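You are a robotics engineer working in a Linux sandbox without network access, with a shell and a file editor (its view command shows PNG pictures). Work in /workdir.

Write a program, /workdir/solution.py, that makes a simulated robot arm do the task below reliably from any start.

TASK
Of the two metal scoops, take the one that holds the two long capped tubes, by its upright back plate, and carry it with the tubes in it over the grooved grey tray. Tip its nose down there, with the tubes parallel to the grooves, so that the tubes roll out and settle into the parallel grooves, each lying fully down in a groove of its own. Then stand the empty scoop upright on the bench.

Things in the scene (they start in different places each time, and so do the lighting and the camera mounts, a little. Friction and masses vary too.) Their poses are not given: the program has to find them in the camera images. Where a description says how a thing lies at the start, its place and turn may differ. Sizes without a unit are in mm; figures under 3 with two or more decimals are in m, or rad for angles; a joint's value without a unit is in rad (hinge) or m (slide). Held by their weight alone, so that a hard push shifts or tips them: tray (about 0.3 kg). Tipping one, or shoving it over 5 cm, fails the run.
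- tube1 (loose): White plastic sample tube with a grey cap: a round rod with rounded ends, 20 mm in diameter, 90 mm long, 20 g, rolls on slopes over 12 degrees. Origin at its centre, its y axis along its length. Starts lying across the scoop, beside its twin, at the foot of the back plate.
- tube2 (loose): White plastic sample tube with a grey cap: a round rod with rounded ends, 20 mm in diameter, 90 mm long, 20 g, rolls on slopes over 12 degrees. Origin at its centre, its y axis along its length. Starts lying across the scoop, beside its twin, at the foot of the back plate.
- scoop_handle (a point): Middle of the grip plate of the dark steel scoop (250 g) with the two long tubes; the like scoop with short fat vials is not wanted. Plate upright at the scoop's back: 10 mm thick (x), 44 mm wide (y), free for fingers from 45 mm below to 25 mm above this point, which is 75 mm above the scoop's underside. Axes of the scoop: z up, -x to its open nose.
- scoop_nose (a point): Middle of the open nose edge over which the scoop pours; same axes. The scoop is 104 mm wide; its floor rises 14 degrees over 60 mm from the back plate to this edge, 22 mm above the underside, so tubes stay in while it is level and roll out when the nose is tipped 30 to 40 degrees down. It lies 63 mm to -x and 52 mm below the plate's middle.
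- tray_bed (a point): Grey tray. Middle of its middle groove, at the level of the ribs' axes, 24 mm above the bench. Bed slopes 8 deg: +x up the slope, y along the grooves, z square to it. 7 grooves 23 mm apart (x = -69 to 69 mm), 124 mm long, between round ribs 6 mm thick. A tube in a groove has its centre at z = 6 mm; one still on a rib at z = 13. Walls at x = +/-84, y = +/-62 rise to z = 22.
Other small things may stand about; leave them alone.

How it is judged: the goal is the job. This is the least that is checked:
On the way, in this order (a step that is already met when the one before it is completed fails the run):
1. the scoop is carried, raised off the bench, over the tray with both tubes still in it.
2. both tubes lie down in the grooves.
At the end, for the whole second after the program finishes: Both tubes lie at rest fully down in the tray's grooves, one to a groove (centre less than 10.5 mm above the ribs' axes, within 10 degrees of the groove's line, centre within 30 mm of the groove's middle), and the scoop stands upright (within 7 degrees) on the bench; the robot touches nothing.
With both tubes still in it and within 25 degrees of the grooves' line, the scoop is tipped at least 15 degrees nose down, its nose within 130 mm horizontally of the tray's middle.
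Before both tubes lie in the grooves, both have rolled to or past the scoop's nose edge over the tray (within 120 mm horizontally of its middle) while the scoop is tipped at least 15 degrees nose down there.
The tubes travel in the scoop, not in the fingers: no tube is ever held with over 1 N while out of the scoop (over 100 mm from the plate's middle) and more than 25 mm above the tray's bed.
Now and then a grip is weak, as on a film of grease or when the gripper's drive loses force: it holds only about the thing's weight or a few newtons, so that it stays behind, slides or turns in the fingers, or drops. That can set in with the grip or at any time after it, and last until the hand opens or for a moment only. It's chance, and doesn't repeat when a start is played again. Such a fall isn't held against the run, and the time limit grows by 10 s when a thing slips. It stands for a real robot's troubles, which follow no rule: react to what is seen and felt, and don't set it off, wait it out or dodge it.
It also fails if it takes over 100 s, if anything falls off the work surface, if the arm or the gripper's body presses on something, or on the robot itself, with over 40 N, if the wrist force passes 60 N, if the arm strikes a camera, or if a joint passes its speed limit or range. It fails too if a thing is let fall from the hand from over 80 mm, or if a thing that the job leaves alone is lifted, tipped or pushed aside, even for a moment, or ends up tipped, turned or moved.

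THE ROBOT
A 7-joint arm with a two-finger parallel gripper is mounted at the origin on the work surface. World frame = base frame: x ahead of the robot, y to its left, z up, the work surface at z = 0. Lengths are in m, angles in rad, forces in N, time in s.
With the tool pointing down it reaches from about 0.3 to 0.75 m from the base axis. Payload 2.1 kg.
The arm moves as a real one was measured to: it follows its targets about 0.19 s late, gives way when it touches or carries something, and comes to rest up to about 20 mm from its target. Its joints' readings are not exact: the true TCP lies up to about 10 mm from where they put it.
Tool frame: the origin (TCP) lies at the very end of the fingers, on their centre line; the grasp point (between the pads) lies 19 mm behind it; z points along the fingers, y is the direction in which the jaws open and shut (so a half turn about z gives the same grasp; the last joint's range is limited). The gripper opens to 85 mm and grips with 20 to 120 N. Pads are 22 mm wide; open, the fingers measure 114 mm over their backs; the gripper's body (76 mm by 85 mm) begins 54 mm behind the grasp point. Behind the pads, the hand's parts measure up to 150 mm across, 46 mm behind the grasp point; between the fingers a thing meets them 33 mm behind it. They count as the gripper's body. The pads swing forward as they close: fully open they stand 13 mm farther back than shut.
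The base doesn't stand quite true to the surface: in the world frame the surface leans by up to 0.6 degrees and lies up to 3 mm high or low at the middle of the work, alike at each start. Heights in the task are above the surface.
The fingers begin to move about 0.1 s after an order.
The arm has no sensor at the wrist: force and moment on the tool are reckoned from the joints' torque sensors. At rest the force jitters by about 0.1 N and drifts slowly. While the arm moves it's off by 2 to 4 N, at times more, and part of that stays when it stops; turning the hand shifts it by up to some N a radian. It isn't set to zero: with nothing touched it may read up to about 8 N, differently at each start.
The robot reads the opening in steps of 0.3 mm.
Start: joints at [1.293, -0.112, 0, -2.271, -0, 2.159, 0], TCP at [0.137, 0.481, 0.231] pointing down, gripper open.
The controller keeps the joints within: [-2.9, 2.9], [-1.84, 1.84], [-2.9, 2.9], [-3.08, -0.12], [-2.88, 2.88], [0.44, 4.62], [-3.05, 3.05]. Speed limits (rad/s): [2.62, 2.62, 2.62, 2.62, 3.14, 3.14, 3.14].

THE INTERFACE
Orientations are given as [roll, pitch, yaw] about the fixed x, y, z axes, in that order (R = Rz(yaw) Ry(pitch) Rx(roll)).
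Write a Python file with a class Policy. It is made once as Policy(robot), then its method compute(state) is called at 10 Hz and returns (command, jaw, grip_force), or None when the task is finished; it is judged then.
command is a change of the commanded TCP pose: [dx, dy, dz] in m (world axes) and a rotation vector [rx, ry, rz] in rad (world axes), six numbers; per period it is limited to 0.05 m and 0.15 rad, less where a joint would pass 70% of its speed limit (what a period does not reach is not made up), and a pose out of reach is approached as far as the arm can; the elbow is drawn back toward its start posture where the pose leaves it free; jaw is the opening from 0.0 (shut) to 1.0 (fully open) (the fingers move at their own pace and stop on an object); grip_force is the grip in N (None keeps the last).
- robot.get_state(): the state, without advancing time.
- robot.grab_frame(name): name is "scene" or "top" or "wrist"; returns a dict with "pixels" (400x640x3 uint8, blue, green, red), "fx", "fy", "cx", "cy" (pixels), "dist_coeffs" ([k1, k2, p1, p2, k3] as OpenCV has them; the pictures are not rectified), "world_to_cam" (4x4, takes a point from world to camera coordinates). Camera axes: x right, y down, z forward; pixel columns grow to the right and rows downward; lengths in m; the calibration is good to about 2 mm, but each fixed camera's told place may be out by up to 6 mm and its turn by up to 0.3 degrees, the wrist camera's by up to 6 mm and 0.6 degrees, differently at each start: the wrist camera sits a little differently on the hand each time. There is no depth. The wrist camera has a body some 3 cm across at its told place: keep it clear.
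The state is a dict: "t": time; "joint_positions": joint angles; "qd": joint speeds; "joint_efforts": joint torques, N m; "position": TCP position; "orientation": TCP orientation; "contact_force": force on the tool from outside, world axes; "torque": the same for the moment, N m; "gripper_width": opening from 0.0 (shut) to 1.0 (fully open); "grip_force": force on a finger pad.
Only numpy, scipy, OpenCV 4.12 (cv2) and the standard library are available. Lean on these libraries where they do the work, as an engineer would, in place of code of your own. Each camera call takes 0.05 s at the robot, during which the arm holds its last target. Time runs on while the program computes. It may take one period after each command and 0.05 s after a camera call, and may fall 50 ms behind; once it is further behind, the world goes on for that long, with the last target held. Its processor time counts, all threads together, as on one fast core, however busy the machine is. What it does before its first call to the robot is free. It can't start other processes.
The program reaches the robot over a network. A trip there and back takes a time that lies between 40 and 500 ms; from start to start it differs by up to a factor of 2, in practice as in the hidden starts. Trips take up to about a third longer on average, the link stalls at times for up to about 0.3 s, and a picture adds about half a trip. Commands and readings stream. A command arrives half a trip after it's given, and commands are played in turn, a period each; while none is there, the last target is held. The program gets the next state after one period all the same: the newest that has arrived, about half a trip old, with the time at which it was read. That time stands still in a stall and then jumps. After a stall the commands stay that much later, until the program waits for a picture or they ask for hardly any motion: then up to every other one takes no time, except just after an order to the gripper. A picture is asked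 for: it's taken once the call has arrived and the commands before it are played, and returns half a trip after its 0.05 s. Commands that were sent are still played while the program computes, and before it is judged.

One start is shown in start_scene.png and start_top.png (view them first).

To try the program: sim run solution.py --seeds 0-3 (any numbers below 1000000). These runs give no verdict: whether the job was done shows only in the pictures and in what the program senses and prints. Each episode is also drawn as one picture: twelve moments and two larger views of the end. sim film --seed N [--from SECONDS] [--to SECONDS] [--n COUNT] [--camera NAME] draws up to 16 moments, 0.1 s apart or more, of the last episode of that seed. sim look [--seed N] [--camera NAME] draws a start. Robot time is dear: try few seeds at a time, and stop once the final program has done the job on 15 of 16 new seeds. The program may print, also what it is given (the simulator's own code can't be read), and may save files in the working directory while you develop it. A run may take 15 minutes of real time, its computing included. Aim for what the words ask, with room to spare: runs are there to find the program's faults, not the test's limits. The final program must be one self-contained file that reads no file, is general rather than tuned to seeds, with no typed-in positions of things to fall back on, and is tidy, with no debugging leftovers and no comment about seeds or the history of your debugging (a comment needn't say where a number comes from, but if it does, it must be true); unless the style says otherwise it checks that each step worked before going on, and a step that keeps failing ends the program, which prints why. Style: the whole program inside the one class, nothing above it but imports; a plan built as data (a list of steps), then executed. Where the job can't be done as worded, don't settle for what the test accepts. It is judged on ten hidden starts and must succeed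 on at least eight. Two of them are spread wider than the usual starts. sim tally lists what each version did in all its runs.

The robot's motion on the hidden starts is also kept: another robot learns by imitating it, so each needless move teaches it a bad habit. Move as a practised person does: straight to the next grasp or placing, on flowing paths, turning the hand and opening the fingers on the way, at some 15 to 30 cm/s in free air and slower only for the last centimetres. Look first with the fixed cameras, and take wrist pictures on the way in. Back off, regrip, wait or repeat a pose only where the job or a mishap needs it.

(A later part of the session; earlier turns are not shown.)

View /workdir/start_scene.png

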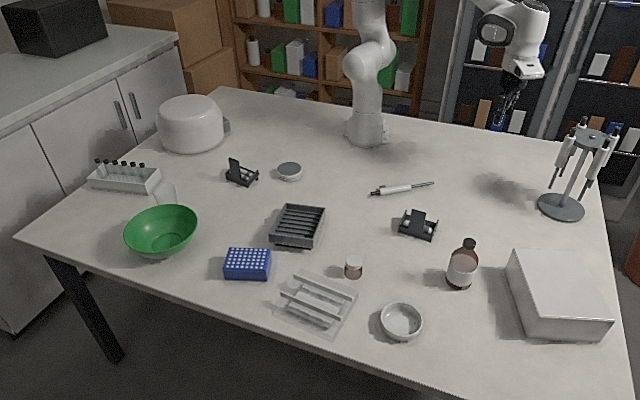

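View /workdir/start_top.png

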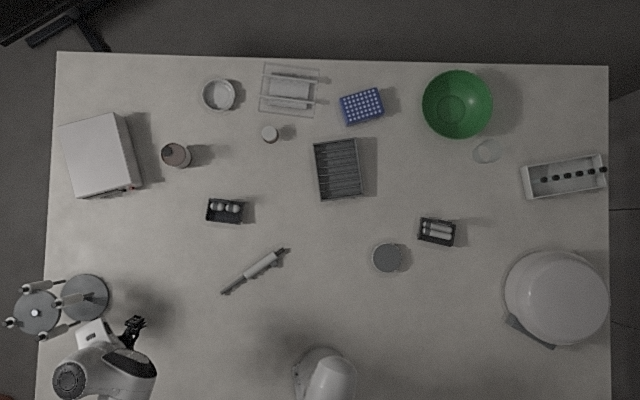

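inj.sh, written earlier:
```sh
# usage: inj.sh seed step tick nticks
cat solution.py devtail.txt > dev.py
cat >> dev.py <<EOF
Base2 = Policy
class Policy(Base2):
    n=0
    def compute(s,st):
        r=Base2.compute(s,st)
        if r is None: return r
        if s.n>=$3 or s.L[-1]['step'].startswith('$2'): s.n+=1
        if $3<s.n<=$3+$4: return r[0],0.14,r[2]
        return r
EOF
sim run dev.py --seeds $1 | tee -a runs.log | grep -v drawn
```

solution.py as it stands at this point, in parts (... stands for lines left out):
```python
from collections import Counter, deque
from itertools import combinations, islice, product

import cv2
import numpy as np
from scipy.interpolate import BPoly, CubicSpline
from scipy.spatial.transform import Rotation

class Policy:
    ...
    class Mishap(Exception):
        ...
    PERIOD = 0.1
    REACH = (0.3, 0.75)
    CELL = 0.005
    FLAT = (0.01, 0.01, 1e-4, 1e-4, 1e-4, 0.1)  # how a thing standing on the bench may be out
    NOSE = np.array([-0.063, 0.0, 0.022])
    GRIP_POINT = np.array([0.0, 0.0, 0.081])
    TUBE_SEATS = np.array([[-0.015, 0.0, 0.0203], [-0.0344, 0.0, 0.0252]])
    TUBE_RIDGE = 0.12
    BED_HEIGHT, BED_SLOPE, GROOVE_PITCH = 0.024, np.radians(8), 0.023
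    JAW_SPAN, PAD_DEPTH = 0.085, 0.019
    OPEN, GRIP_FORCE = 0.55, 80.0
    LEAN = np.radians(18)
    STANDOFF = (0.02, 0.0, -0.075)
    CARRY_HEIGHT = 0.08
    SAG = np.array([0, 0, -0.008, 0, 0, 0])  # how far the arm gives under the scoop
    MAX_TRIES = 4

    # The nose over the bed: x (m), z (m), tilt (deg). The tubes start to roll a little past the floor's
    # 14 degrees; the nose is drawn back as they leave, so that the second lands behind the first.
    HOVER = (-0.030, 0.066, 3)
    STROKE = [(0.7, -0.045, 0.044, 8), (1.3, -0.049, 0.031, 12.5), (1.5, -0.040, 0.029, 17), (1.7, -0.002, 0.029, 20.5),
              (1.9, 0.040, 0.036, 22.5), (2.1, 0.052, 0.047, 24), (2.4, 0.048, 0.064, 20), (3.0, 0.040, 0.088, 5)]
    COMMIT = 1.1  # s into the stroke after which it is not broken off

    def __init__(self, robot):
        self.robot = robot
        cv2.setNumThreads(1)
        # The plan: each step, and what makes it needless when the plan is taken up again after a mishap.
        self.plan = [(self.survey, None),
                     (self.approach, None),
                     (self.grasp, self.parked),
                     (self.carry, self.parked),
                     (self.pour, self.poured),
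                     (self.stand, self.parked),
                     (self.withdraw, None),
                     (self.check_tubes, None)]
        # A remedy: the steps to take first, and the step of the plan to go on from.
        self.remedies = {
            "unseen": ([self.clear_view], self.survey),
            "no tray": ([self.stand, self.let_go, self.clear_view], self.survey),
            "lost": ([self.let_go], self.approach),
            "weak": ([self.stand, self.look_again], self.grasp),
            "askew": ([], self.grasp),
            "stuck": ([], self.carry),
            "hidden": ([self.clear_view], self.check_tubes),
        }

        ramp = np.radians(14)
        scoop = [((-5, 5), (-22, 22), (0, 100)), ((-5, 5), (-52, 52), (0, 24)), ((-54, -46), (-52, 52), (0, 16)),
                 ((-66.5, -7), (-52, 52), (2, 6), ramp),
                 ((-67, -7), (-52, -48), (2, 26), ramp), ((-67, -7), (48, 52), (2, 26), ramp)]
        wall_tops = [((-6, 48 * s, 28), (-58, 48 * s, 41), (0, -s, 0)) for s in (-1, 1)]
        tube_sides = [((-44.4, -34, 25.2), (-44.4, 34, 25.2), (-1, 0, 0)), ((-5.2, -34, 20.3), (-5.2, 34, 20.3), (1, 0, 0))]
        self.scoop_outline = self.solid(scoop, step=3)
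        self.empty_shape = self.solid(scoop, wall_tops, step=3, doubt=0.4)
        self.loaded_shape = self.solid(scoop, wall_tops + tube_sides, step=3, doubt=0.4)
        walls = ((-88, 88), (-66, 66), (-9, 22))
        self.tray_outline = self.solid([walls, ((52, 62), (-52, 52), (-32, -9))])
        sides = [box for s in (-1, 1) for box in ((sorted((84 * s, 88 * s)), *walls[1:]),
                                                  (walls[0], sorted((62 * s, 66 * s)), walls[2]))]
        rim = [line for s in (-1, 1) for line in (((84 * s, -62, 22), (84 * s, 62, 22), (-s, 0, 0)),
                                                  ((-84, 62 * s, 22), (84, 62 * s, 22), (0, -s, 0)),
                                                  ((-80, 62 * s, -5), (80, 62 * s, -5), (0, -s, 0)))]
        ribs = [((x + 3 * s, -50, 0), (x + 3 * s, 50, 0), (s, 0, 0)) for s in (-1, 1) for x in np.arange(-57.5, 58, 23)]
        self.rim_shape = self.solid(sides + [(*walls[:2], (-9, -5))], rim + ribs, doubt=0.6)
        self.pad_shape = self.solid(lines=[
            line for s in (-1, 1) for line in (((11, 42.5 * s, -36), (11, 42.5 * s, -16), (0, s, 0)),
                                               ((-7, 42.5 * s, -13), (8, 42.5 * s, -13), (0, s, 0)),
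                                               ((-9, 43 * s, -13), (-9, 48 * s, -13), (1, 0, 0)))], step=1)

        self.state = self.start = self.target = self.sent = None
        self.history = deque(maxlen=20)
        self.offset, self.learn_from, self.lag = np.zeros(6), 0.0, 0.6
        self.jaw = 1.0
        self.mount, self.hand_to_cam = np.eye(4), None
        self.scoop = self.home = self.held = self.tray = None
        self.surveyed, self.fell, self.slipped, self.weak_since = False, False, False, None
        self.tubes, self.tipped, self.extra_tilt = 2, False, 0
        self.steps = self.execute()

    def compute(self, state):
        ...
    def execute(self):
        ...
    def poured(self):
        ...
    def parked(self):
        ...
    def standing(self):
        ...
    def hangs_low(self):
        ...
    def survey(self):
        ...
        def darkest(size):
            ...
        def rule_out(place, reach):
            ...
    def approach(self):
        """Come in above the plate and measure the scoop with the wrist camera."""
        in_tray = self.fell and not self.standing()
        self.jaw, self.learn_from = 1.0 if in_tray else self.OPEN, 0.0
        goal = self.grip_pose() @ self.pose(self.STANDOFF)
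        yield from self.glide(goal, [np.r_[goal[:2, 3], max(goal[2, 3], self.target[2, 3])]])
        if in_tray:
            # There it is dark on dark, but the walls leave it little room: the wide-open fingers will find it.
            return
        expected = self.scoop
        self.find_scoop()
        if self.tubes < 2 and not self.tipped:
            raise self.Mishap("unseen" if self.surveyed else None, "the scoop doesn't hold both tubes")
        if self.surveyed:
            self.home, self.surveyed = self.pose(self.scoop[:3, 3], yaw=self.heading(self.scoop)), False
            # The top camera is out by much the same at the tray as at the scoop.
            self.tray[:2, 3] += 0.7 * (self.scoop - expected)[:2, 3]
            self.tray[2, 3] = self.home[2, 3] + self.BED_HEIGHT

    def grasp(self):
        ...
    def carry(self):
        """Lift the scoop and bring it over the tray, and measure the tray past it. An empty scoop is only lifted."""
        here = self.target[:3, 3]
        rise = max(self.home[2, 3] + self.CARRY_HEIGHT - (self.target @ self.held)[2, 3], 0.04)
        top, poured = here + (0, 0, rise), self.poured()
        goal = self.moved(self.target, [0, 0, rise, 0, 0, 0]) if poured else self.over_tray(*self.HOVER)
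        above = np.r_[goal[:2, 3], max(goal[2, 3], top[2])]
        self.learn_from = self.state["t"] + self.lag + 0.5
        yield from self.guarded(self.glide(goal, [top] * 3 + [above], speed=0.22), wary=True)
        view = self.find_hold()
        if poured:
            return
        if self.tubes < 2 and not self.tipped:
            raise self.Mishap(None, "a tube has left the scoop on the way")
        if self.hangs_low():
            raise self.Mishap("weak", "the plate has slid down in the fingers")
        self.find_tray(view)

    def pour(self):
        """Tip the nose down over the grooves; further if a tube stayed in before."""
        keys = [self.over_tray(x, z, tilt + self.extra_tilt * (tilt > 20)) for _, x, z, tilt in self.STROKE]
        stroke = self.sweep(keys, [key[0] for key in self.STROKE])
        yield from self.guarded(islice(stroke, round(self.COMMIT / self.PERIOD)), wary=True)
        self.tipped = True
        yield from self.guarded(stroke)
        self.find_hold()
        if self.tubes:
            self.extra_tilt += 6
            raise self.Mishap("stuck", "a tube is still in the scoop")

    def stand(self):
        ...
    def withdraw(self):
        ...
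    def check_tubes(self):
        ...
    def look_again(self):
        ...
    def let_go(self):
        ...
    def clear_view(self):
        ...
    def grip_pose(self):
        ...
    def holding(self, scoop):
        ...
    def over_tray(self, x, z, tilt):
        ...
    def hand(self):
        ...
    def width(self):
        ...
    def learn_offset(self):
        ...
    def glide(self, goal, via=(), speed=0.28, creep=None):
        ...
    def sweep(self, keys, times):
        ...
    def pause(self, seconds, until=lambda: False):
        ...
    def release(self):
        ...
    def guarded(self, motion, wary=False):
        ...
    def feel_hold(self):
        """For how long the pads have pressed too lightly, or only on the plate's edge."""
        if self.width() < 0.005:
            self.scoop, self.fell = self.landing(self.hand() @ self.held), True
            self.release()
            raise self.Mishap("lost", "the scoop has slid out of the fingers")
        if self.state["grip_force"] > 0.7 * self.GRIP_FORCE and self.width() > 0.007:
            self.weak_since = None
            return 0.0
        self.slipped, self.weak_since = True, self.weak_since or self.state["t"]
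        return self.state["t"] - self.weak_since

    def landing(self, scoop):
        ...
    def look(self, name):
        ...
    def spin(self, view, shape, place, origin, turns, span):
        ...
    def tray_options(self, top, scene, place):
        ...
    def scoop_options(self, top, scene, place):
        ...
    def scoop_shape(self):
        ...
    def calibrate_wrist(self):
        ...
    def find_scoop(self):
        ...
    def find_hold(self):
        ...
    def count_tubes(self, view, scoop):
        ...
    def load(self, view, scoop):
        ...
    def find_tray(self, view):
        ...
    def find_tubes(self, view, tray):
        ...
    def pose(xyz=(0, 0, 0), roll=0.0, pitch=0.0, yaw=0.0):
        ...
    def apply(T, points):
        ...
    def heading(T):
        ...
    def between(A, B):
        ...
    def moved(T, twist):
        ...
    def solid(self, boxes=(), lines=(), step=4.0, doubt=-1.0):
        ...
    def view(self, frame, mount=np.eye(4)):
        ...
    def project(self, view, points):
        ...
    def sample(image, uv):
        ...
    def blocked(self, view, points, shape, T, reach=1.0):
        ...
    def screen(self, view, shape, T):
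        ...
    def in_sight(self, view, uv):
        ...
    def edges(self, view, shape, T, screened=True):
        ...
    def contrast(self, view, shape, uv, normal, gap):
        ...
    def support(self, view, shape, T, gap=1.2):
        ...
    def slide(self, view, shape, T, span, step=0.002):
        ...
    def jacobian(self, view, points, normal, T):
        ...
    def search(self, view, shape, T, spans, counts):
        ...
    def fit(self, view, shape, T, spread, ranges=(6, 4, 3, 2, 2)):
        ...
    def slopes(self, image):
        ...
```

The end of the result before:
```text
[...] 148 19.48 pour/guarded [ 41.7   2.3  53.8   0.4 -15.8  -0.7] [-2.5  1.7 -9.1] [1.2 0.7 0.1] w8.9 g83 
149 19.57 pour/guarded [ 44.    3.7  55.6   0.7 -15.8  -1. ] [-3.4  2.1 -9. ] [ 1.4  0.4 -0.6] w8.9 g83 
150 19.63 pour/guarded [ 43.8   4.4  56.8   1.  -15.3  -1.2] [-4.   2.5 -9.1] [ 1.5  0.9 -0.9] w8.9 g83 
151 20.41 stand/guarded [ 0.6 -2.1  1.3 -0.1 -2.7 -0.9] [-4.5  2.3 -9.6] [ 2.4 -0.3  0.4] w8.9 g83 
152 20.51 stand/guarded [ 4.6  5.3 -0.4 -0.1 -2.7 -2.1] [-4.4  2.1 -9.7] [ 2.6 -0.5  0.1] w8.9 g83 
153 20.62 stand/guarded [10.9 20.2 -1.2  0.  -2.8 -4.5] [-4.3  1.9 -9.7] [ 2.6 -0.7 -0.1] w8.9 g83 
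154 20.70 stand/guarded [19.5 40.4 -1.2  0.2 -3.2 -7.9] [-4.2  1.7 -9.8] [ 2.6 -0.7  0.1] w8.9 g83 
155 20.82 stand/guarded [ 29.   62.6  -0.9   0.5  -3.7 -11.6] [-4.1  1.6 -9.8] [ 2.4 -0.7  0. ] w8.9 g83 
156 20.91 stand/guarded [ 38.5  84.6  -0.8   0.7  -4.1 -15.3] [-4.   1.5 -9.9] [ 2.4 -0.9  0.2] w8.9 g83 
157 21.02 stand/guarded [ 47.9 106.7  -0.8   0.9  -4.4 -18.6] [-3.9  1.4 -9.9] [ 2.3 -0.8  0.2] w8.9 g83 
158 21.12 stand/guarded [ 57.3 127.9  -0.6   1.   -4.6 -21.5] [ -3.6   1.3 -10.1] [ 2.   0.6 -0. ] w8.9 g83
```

```bash
cd /workdir && python3 - <<'E'
t=open('solution.py').read()
def rep(a,b):
    global t
    assert t.count(a)==1,a
    t=t.replace(a,b)
def block(a,b,new):
    global t
    i=t.index(a);j=t.index(b,i);t=t[:i]+new+t[j:]
rep("combinations, islice, product","combinations, product")
block("        stroke = self.sweep","        self.find_hold()\n        if self.tubes:",'''        for count, target in enumerate(self.guarded(self.sweep(keys, [key[0] for key in self.STROKE]))):
            if count * self.PERIOD > self.COMMIT:
                self.tipped = True
            elif self.slipped:
                raise self.Mishap("slip", "the plate has slipped in the fingers")
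            yield target
''')
rep("COMMIT = 1.1 ","COMMIT = 1.25 ")
rep('''            "stuck": ([], self.carry),
''','''            "slip": ([], self.carry),
            "stuck": ([], self.carry),
''')
rep("        self.jaw, self.learn_from = 1.0 if in_tray else self.OPEN, 0.0\n","        self.jaw = 1.0 if in_tray else self.OPEN\n        self.learn_from = self.state[\"t\"] + self.lag\n")
rep("        self.slipped, self.weak_since = True,","        self.learn_from = self.state[\"t\"] + 1.5\n        self.slipped, self.weak_since = True,")
open('solution.py','w').write(t)
E
sed -n 1,420p solution.py; awk 'length>124' solution.py
```

```bash
cd /workdir && sh inj.sh 18 pour 1 3; python3 an.py n 18
```

```text
from collections import Counter, deque
from itertools import combinations, product

import cv2
import numpy as np
from scipy.interpolate import BPoly, CubicSpline
from scipy.spatial.transform import Rotation


class Policy:
    """Pours the two tubes from their scoop into the grooved tray and stands the scoop back.

    Poses are 4x4 matrices. The scoop's frame lies on its underside, below the plate's middle;
    the tray's frame is the bed's. A step is a generator of hand targets, one per period.
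    """

    class Mishap(Exception):
        """A step's check failed. Arguments: the remedy's name (None if there is none) and the reason."""

    PERIOD = 0.1
    REACH = (0.3, 0.75)
    CELL = 0.005
    FLAT = (0.01, 0.01, 1e-4, 1e-4, 1e-4, 0.1)  # how a thing standing on the bench may be out

    NOSE = np.array([-0.063, 0.0, 0.022])
    GRIP_POINT = np.array([0.0, 0.0, 0.081])
    TUBE_SEATS = np.array([[-0.015, 0.0, 0.0203], [-0.0344, 0.0, 0.0252]])
    TUBE_RIDGE = 0.12
    BED_HEIGHT, BED_SLOPE, GROOVE_PITCH = 0.024, np.radians(8), 0.023
    JAW_SPAN, PAD_DEPTH = 0.085, 0.019

    OPEN, GRIP_FORCE = 0.55, 80.0
    LEAN = np.radians(18)
    STANDOFF = (0.02, 0.0, -0.075)
    CARRY_HEIGHT = 0.08
    SAG = np.array([0, 0, -0.008, 0, 0, 0])  # how far the arm gives under the scoop
    MAX_TRIES = 4

    # The nose over the bed: x (m), z (m), tilt (deg). The tubes start to roll a little past the floor's
    # 14 degrees; the nose is drawn back as they leave, so that the second lands behind the first.
    HOVER = (-0.030, 0.066, 3)
    STROKE = [(0.7, -0.045, 0.044, 8), (1.3, -0.049, 0.031, 12.5), (1.5, -0.040, 0.029, 17), (1.7, -0.002, 0.029, 20.5),
              (1.9, 0.040, 0.036, 22.5), (2.1, 0.052, 0.047, 24), (2.4, 0.048, 0.064, 20), (3.0, 0.040, 0.088, 5)]
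    COMMIT = 1.25  # s into the stroke after which it is not broken off

    def __init__(self, robot):
        self.robot = robot
        cv2.setNumThreads(1)
        # The plan: each step, and what makes it needless when the plan is taken up again after a mishap.
        self.plan = [(self.survey, None),
                     (self.approach, None),
                     (self.grasp, self.parked),
                     (self.carry, self.parked),
                     (self.pour, self.poured),
                     (self.stand, self.parked),
                     (self.withdraw, None),
                     (self.check_tubes, None)]
        # A remedy: the steps to take first, and the step of the plan to go on from.
        self.remedies = {
            "unseen": ([self.clear_view], self.survey),
            "no tray": ([self.stand, self.let_go, self.clear_view], self.survey),
            "lost": ([self.let_go], self.approach),
            "weak": ([self.stand, self.look_again], self.grasp),
            "askew": ([], self.grasp),
            "slip": ([], self.carry),
            "stuck": ([], self.carry),
            "hidden": ([self.clear_view], self.check_tubes),
        }

        ramp = np.radians(14)
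        scoop = [((-5, 5), (-22, 22), (0, 100)), ((-5, 5), (-52, 52), (0, 24)), ((-54, -46), (-52, 52), (0, 16)),
                 ((-66.5, -7), (-52, 52), (2, 6), ramp),
                 ((-67, -7), (-52, -48), (2, 26), ramp), ((-67, -7), (48, 52), (2, 26), ramp)]
        wall_tops = [((-6, 48 * s, 28), (-58, 48 * s, 41), (0, -s, 0)) for s in (-1, 1)]
        tube_sides = [((-44.4, -34, 25.2), (-44.4, 34, 25.2), (-1, 0, 0)), ((-5.2, -34, 20.3), (-5.2, 34, 20.3), (1, 0, 0))]
        self.scoop_outline = self.solid(scoop, step=3)
        self.empty_shape = self.solid(scoop, wall_tops, step=3, doubt=0.4)
        self.loaded_shape = self.solid(scoop, wall_tops + tube_sides, step=3, doubt=0.4)
        walls = ((-88, 88), (-66, 66), (-9, 22))
        self.tray_outline = self.solid([walls, ((52, 62), (-52, 52), (-32, -9))])
        sides = [box for s in (-1, 1) for box in ((sorted((84 * s, 88 * s)), *walls[1:]),
                                                  (walls[0], sorted((62 * s, 66 * s)), walls[2]))]
        rim = [line for s in (-1, 1) for line in (((84 * s, -62, 22), (84 * s, 62, 22), (-s, 0, 0)),
                                                  ((-84, 62 * s, 22), (84, 62 * s, 22), (0, -s, 0)),
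                                                  ((-80, 62 * s, -5), (80, 62 * s, -5), (0, -s, 0)))]
        ribs = [((x + 3 * s, -50, 0), (x + 3 * s, 50, 0), (s, 0, 0)) for s in (-1, 1) for x in np.arange(-57.5, 58, 23)]
        self.rim_shape = self.solid(sides + [(*walls[:2], (-9, -5))], rim + ribs, doubt=0.6)
        self.pad_shape = self.solid(lines=[
            line for s in (-1, 1) for line in (((11, 42.5 * s, -36), (11, 42.5 * s, -16), (0, s, 0)),
                                               ((-7, 42.5 * s, -13), (8, 42.5 * s, -13), (0, s, 0)),
                                               ((-9, 43 * s, -13), (-9, 48 * s, -13), (1, 0, 0)))], step=1)

        self.state = self.start = self.target = self.sent = None
        self.history = deque(maxlen=20)
        self.offset, self.learn_from, self.lag = np.zeros(6), 0.0, 0.6
        self.jaw = 1.0
        self.mount, self.hand_to_cam = np.eye(4), None
        self.scoop = self.home = self.held = self.tray = None
        self.surveyed, self.fell, self.slipped, self.weak_since = False, False, False, None
        self.tubes, self.tipped, self.extra_tilt = 2, False, 0
        self.steps = self.execute()

    def compute(self, state):
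        self.state = state
        if self.start is None:
            self.start = self.target = self.sent = self.hand()
        self.learn_offset()
        target = next(self.steps, None)
        if target is None:
            return None
        self.target = target
        command = self.between(self.sent, self.moved(target, -self.offset))
        command /= max(1.0, np.linalg.norm(command[:3]) / 0.045, np.linalg.norm(command[3:]) / 0.14)
        self.sent = self.moved(self.sent, command)
        self.history.append((self.state["t"], self.sent))
        return command, self.jaw, self.GRIP_FORCE

    def execute(self):
        todo, tries, hopeless = deque(self.plan), Counter(), False
        while todo:
            step, needless = todo.popleft()
            try:
                if not (needless and needless()):
                    yield from step()
            except self.Mishap as mishap:
                remedy, reason = mishap.args
                print(f"{self.state['t']:.1f} s, {step.__name__}: {reason}")
                tries[remedy] += 1
                if hopeless:
                    return
                if remedy in self.remedies and tries[remedy] < self.MAX_TRIES:
                    first, resume = self.remedies[remedy]
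                    rest = self.plan[[entry[0] for entry in self.plan].index(resume):]
                else:
                    print(f"Giving up: {reason}")
                    first, rest, hopeless = [self.stand, self.let_go] if self.held is not None else [], [], True
                todo = deque([(step, None) for step in first] + rest)

    def poured(self):
        return self.tipped and not self.tubes

    def parked(self):
        return self.poured() and self.held is None and self.standing()

    def standing(self):
        return self.scoop[2, 2] > np.cos(np.radians(5)) and abs(self.scoop[2, 3] - self.home[2, 3]) < 0.012

    def hangs_low(self):
        return self.apply(np.linalg.inv(self.held), (0, 0, -self.PAD_DEPTH))[2] > self.GRIP_POINT[2] + 0.013

    # --------------------------------------------------------------------- steps

    def survey(self):
        """Find the scoop with the tubes and the tray with the fixed cameras."""
        top, scene = self.look("top"), self.look("scene")
        if self.hand_to_cam is None:
            self.calibrate_wrist()
        grid = np.stack(np.meshgrid(np.arange(0.2, 0.85, self.CELL), np.arange(-0.65, 0.65, self.CELL), [0.025],
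                                    indexing="ij"), -1)[:, :, 0]
        radius = np.linalg.norm(grid[..., :2], axis=-1)
        free = (radius > self.REACH[0]) & (radius < self.REACH[1])
        maps = [self.sample(view["log"], self.project(view, grid)) for view in (top, scene)]
        dark = [np.clip(np.median(m[free]) - m, 0, 0.7) for m in maps]

        def darkest(size):
            """The place not ruled out yet that is darkest over a patch of this size, as both cameras see it."""
            patch = (round(size / self.CELL),) * 2
            depth = free * cv2.blur(dark[0], patch) * cv2.blur(dark[1], patch)
            return grid.reshape(-1, 3)[depth.argmax()] * [1, 1, 0]

        def rule_out(place, reach):
            free[np.linalg.norm(grid[..., :2] - place[:2], axis=-1) < reach] = False

        place = darkest(0.13)
        trays, scoops = self.tray_options(top, scene, place), []
        rule_out(place, 0.115)
        for _ in range(12):
            place = darkest(0.06)
            found = self.scoop_options(top, scene, place)
            rule_out(place, 0.045)
            for scoop, _ in found:
                rule_out(self.apply(scoop, self.TUBE_SEATS[1]), 0.1)
            scoops += found
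            if len(scoops) == 2:
                break
        if self.tipped:
            scoops = [item for item in scoops if np.linalg.norm((item[0] - self.scoop)[:2, 3]) < 0.12]
        else:
            scoops = [item for item in scoops if item[1] > self.TUBE_RIDGE]
        if not scoops:
            raise self.Mishap("unseen", "the fixed cameras don't show the scoop")
        scoop, _ = max(scoops, key=lambda item: item[1])
        # Shadows blur which end of the tray is the high one: in doubt, take the way round that needs least turning.
        tray, fit = max(trays, key=lambda item: item[1] + 0.15 * item[0][:3, 0] @ scoop[:3, 0])
        if fit < 0.7:
            raise self.Mishap("unseen", "the fixed cameras don't show the tray")
        self.scoop, self.tray, self.surveyed, self.fell = scoop, tray, True, False
        yield from ()

    def approach(self):
        """Come in above the plate and measure the scoop with the wrist camera."""
        in_tray = self.fell and not self.standing()
        self.jaw = 1.0 if in_tray else self.OPEN
        self.learn_from = self.state["t"] + self.lag
        goal = self.grip_pose() @ self.pose(self.STANDOFF)
        yield from self.glide(goal, [np.r_[goal[:2, 3], max(goal[2, 3], self.target[2, 3])]])
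        if in_tray:
            # There it is dark on dark, but the walls leave it little room: the wide-open fingers will find it.
            return
        expected = self.scoop
        self.find_scoop()
        if self.tubes < 2 and not self.tipped:
            raise self.Mishap("unseen" if self.surveyed else None, "the scoop doesn't hold both tubes")
        if self.surveyed:
            self.home, self.surveyed = self.pose(self.scoop[:3, 3], yaw=self.heading(self.scoop)), False
            # The top camera is out by much the same at the tray as at the scoop.
            self.tray[:2, 3] += 0.7 * (self.scoop - expected)[:2, 3]
            self.tray[2, 3] = self.home[2, 3] + self.BED_HEIGHT

    def grasp(self):
        goal = self.grip_pose()
        above = goal[:3, 3] + (0, 0, max(0.0, 0.7 * (self.target - goal)[2, 3]))
        yield from self.glide(goal, [above], speed=0.15, creep=0.05)
        yield from self.pause(0.2)
        self.jaw = 0.0
        yield from self.pause(2.0, until=lambda: self.width() < 0.013)
        self.learn_from = np.inf
        yield self.target
        if not 0.006 < self.width() < 0.014 or np.linalg.norm(self.between(self.hand(), goal)[:3]) > 0.014:
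            raise self.Mishap("lost", "the plate isn't between the fingers")
        # The pads square the plate and centre it between them.
        seen = np.linalg.inv(self.hand()) @ self.scoop
        self.held = np.linalg.inv(goal) @ self.scoop
        self.held[[0, 2], 3] = seen[[0, 2], 3]
        self.offset = self.offset + self.SAG
        self.slipped, self.fell, self.weak_since = self.fell, False, None

    def carry(self):
        """Lift the scoop and bring it over the tray, and measure the tray past it. An empty scoop is only lifted."""
        here = self.target[:3, 3]
        rise = max(self.home[2, 3] + self.CARRY_HEIGHT - (self.target @ self.held)[2, 3], 0.04)
        top, poured = here + (0, 0, rise), self.poured()
        goal = self.moved(self.target, [0, 0, rise, 0, 0, 0]) if poured else self.over_tray(*self.HOVER)
        above = np.r_[goal[:2, 3], max(goal[2, 3], top[2])]
        self.learn_from = self.state["t"] + self.lag + 0.5
        yield from self.guarded(self.glide(goal, [top] * 3 + [above], speed=0.22), wary=True)
        view = self.find_hold()
        if poured:
            return
        if self.tubes < 2 and not self.tipped:
            raise self.Mishap(None, "a tube has left the scoop on the way")
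        if self.hangs_low():
            raise self.Mishap("weak", "the plate has slid down in the fingers")
        self.find_tray(view)

    def pour(self):
        """Tip the nose down over the grooves; further if a tube stayed in before."""
        keys = [self.over_tray(x, z, tilt + self.extra_tilt * (tilt > 20)) for _, x, z, tilt in self.STROKE]
        for count, target in enumerate(self.guarded(self.sweep(keys, [key[0] for key in self.STROKE]))):
            if count * self.PERIOD > self.COMMIT:
                self.tipped = True
            elif self.slipped:
                raise self.Mishap("slip", "the plate has slipped in the fingers")
            yield target
        self.find_hold()
        if self.tubes:
            self.extra_tilt += 6
            raise self.Mishap("stuck", "a tube is still in the scoop")

    def stand(self):
        """Stand the scoop where it came from and open the fingers."""
        if self.slipped and np.linalg.norm((self.target @ self.held - self.home)[:2, 3]) > 0.04:
            # It may hang lower than is known: keep well above the tray, and measure it over the bench.
            here, goal = self.target[:3, 3], self.holding(self.home)
            near_tray = np.linalg.norm((here - self.tray[:3, 3])[:2]) < 0.16
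            goal[2, 3] = max(here[2], goal[2, 3] + self.CARRY_HEIGHT + 0.03 * near_tray)
            yield from self.guarded(self.glide(goal, [np.r_[here[:2], goal[2, 3]]] * 4, speed=0.2))
            self.find_hold()
        goal = self.moved(self.holding(self.home), [0, 0, -0.003, 0, 0, 0])
        above = np.r_[goal[:2, 3], self.target[2, 3]]
        yield from self.guarded(self.glide(goal, [above] * 3, speed=0.24, creep=0.04))
        self.learn_from = np.inf
        yield from self.guarded(self.pause(0.3))
        yield from self.guarded(self.pause(1.0, until=lambda: self.hand()[2, 3] < goal[2, 3] + 0.018))
        self.scoop = self.home
        self.release()
        yield from self.pause(0.3)

    def withdraw(self):
        goal = self.grip_pose() @ self.pose(self.STANDOFF)
        yield from self.glide(goal, [self.target[:3, 3] + (0, 0, 0.05)], speed=0.18)
        self.find_scoop()
        if not self.standing():
            raise self.Mishap("askew", "the scoop doesn't stand upright on the bench")

    def check_tubes(self):
        """See from above that the tubes lie along the grooves, a whole number of grooves apart."""
        top = self.look("top")
        tray, _ = self.slide(top, self.tray_outline, self.tray, 0.024)
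        tubes = self.find_tubes(top, tray)
        if len(tubes) < 2:
            raise self.Mishap("hidden", "the top camera doesn't show two tubes in the tray")
        places, turns = np.transpose(tubes)
        apart = np.ptp(places) / self.GROOVE_PITCH
        if np.abs(turns).max() > np.radians(9) or abs(apart - round(apart)) > 0.25:
            raise self.Mishap(None, "a tube doesn't lie down in a groove")
        print(f"Done: the tubes lie in the tray, {round(apart)} groove(s) apart, and the scoop stands on the bench.")
        yield from ()

    def look_again(self):
        """Measure the scoop between the open fingers."""
        self.find_scoop()
        yield from ()

    def let_go(self):
        """Open the hand and rise clear of the plate."""
        self.release()
        yield from self.pause(0.3)
        yield from self.glide(self.moved(self.target, [0, 0, 0.04, 0, 0, 0]), speed=0.15)

    def clear_view(self):
        """Go back to the start, out of the fixed cameras' way."""
        yield from self.glide(self.start, [np.r_[self.target[:2, 3], self.start[2, 3] + 0.03]] * 2)

    # ---------------------------------------------------------------- hand poses

    def grip_pose(self):
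        """Jaws on the plate's faces. The hand leans sideways, which keeps the wrist from straightening as it tips."""
        lean = self.LEAN + np.clip(np.arcsin(self.scoop[2, 1]), -0.4, 0.05)
        return (self.scoop @ self.pose(self.GRIP_POINT, roll=-lean) @ self.pose(roll=np.pi, yaw=np.pi / 2)
                @ self.pose((0, 0, self.PAD_DEPTH)))

    def holding(self, scoop):
        return scoop @ np.linalg.inv(self.held)

    def over_tray(self, x, z, tilt):
        """The hand's pose that has the nose at (x, 0, z) on the bed and tipped down by tilt degrees."""
        return self.holding(self.tray @ self.pose((x, 0, z), pitch=self.BED_SLOPE - np.radians(tilt)) @ self.pose(-self.NOSE))

    # -------------------------------------------------------------------- motion

    def hand(self):
        return self.pose(self.state["position"], *self.state["orientation"])

    def width(self):
        return self.state["gripper_width"] * self.JAW_SPAN

    def learn_offset(self):
        """Track how far the arm sits from the commands it has had time to follow."""
        if len(self.history) < 8 or self.state["t"] < self.learn_from:
            return
        hand, times = self.hand(), [t for t, _ in self.history]
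        errors = np.array([self.between(T, hand) for _, T in self.history])
        ages = np.linspace(-0.14, 0.14, 15)
        errors = np.stack([np.interp(self.state["t"] - self.lag + ages, times, e) for e in errors.T], 1)
        scale = np.array([1, 1, 1, 0.15, 0.15, 0.15])
        speed = np.linalg.norm((errors[-1] - errors[0]) * scale) / np.ptp(ages)
        error = errors[np.linalg.norm((errors - self.offset) * scale, axis=1).argmin()]
        # Friction holds a resting arm off its target, and a fast arm cuts corners: learn little from either.
        gain = np.interp(speed, [0.004, 0.02, 0.08, 0.25], [0.08, 0.2, 0.17, 0.05])
        self.offset = np.clip(self.offset + gain * (error - self.offset), -0.03 / scale, 0.03 / scale)

    def glide(self, goal, via=(), speed=0.28, creep=None):
        """Move along a Bezier curve, turning evenly and easing in and out; slow to creep for the last centimetres."""
        start, turn = self.target, self.between(self.target, goal)[3:]
        curve = BPoly(np.array([start[:3, 3], *via, goal[:3, 3]])[:, None], [0, 1])(np.linspace(0, 1, 60))
        arc = np.r_[0, np.cumsum(np.linalg.norm(np.diff(curve, axis=0), axis=1) + 1e-9)]
        left, pace = max(arc[-1], speed * np.linalg.norm(turn) / 0.7), []
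        while left > 0:
            pace.append(min(left, self.PERIOD * min(speed, creep + 2.5 * left if creep else speed)))
            left -= pace[-1]
        pace = np.convolve(pace, np.hanning(np.clip(len(pace), 3, 6) + 1)[1:-1])
        for share in np.cumsum(pace) / pace.sum():
            place = np.array([np.interp(share * arc[-1], arc, c) for c in curve.T])
            turned = min(1.0, 1.12 * share) if creep else share
            yield self.moved(start, np.r_[place - start[:3, 3], turned * turn])

    def sweep(self, keys, times):
        """Move smoothly through poses at given times."""
        start = self.target
        spline = CubicSpline([0, *times], [self.between(start, T) for T in (start, *keys)], bc_type="clamped")
        for t in np.arange(self.PERIOD, times[-1] + 1e-6, self.PERIOD):
            yield self.moved(start, spline(t))

    def pause(self, seconds, until=lambda: False):
        for _ in range(round(seconds / self.PERIOD)):
            if until():
                return
            yield self.target

    def release(self):
        if self.held is not None:
            self.offset = self.offset - self.SAG
        self.jaw, self.held = self.OPEN, None

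    def guarded(self, motion, wary=False):
        """Make a move with the scoop, feeling the grip; if wary, break it off when the grip stays weak."""
        for target in motion:
            if self.feel_hold() > 0.25 and wary:
                raise self.Mishap("weak", "the grip has gone weak")
            yield target

    def feel_hold(self):
        """For how long the pads have pressed too lightly, or only on the plate's edge."""
        if self.width() < 0.005:
            self.scoop, self.fell = self.landing(self.hand() @ self.held), True
            self.release()
            raise self.Mishap("lost", "the scoop has slid out of the fingers")
        if self.state["grip_force"] > 0.7 * self.GRIP_FORCE and self.width() > 0.007:
            self.weak_since = None
            return 0.0
        self.learn_from = self.state["t"] + 1.5
        self.slipped, self.weak_since = True, self.weak_since or self.state["t"]
        return self.state["t"] - self.weak_since

    def landing(self, scoop):
        """Where a scoop that falls from this pose comes to stand: on the tray's ribs or on the bench."""
        seen = np.linalg.inv(self.tray) @ scoop
        if (np.abs(self.apply(seen, self.TUBE_SEATS[0])[:2]) < (0.09, 0.06)).all():
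            return self.tray @ self.pose((np.clip(seen[0, 3], -0.02, 0.079), 0, 0.002))
        return self.holding(self.tray @ self.pose((x, 0, z), pitch=self.BED_SLOPE - np.radians(tilt)) @ self.pose(-self.NOSE))
        scoop, _ = max((self.fit(view, self.scoop_shape(), T, spread, (6, 4, 3, 2)) for T in starts), key=lambda item: item[1])
        tray, score = self.search(view, self.rim_shape, self.tray, [0.016, 0.016, 0.009, 0, 0, 0.025], [27, 23, 11, 1, 1, 5])
```

```text
seed 18: ran (32.72 s, 1.2 s of it while the program computed)
  peaks (forces smoothed over 0.04 s; joint_speed as a share of its limit): {'wrist_N': 25.37, 'joint_speed': 0.35}
  printed:
    11.2 s, pour: the plate has slipped in the fingers
    11.5 s, carry: the grip has gone weak
    Done: the tubes lie in the tray, 1 groove(s) apart, and the scoop stands on the bench.
    LOG 28280
1 run
seed 18 lag 0.7355333333333334
  approach/glide loaded_shape 0.73 [611.03 373.62   1.76   0.04   0.32  15.88] inhand [  -5.35    6.44  136.96 -162.57   -0.1    89.21]
  carry/guarded loaded_shape 0.80 [554.36  19.65  79.83  -0.41  -1.21 -12.55] inhand [  25.     -0.73   46.95 -162.24   -0.61   89.84]
  carry/guarded rim_shape 0.55 [536.19  21.56  28.7   -0.    -8.   -14.03] inhand [  38.79  -20.5    95.59 -161.8     5.38   93.36]
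  stand/guarded loaded_shape 0.41 [598.21 371.04 114.81   6.5   -2.26  13.82] inhand [  33.61   -2.48   43.56 -155.46   -0.91   90.63]
  stand/pause empty_shape 0.93 [604.93 372.7    8.13  -0.04  -0.16  17.46] inhand [  40.02   -1.03   55.04 -155.05   -1.03   90.12]
  carry/guarded loaded_shape 0.80 [555.64  22.7   76.46   0.48  -0.79 -12.85] inhand [  26.15   -0.85   54.17 -161.89   -0.58   89.78]
  carry/guarded rim_shape 0.57 [541.13  20.02  29.16  -0.    -8.   -14.03] inhand [  34.79  -15.57  100.69 -162.31    5.93   93.09]
  pour loaded_shape 0.64 [627.07  -4.12 108.61   0.81  -9.69 -14.85] inhand [  26.44   -0.72   55.29 -161.68   -0.79   89.73]
  withdraw/glide empty_shape 0.81 [611.3  368.58  10.44  -0.05  -0.12  14.97] inhand [   3.7   -10.43  112.66 -162.45   -0.86   90.68]
```

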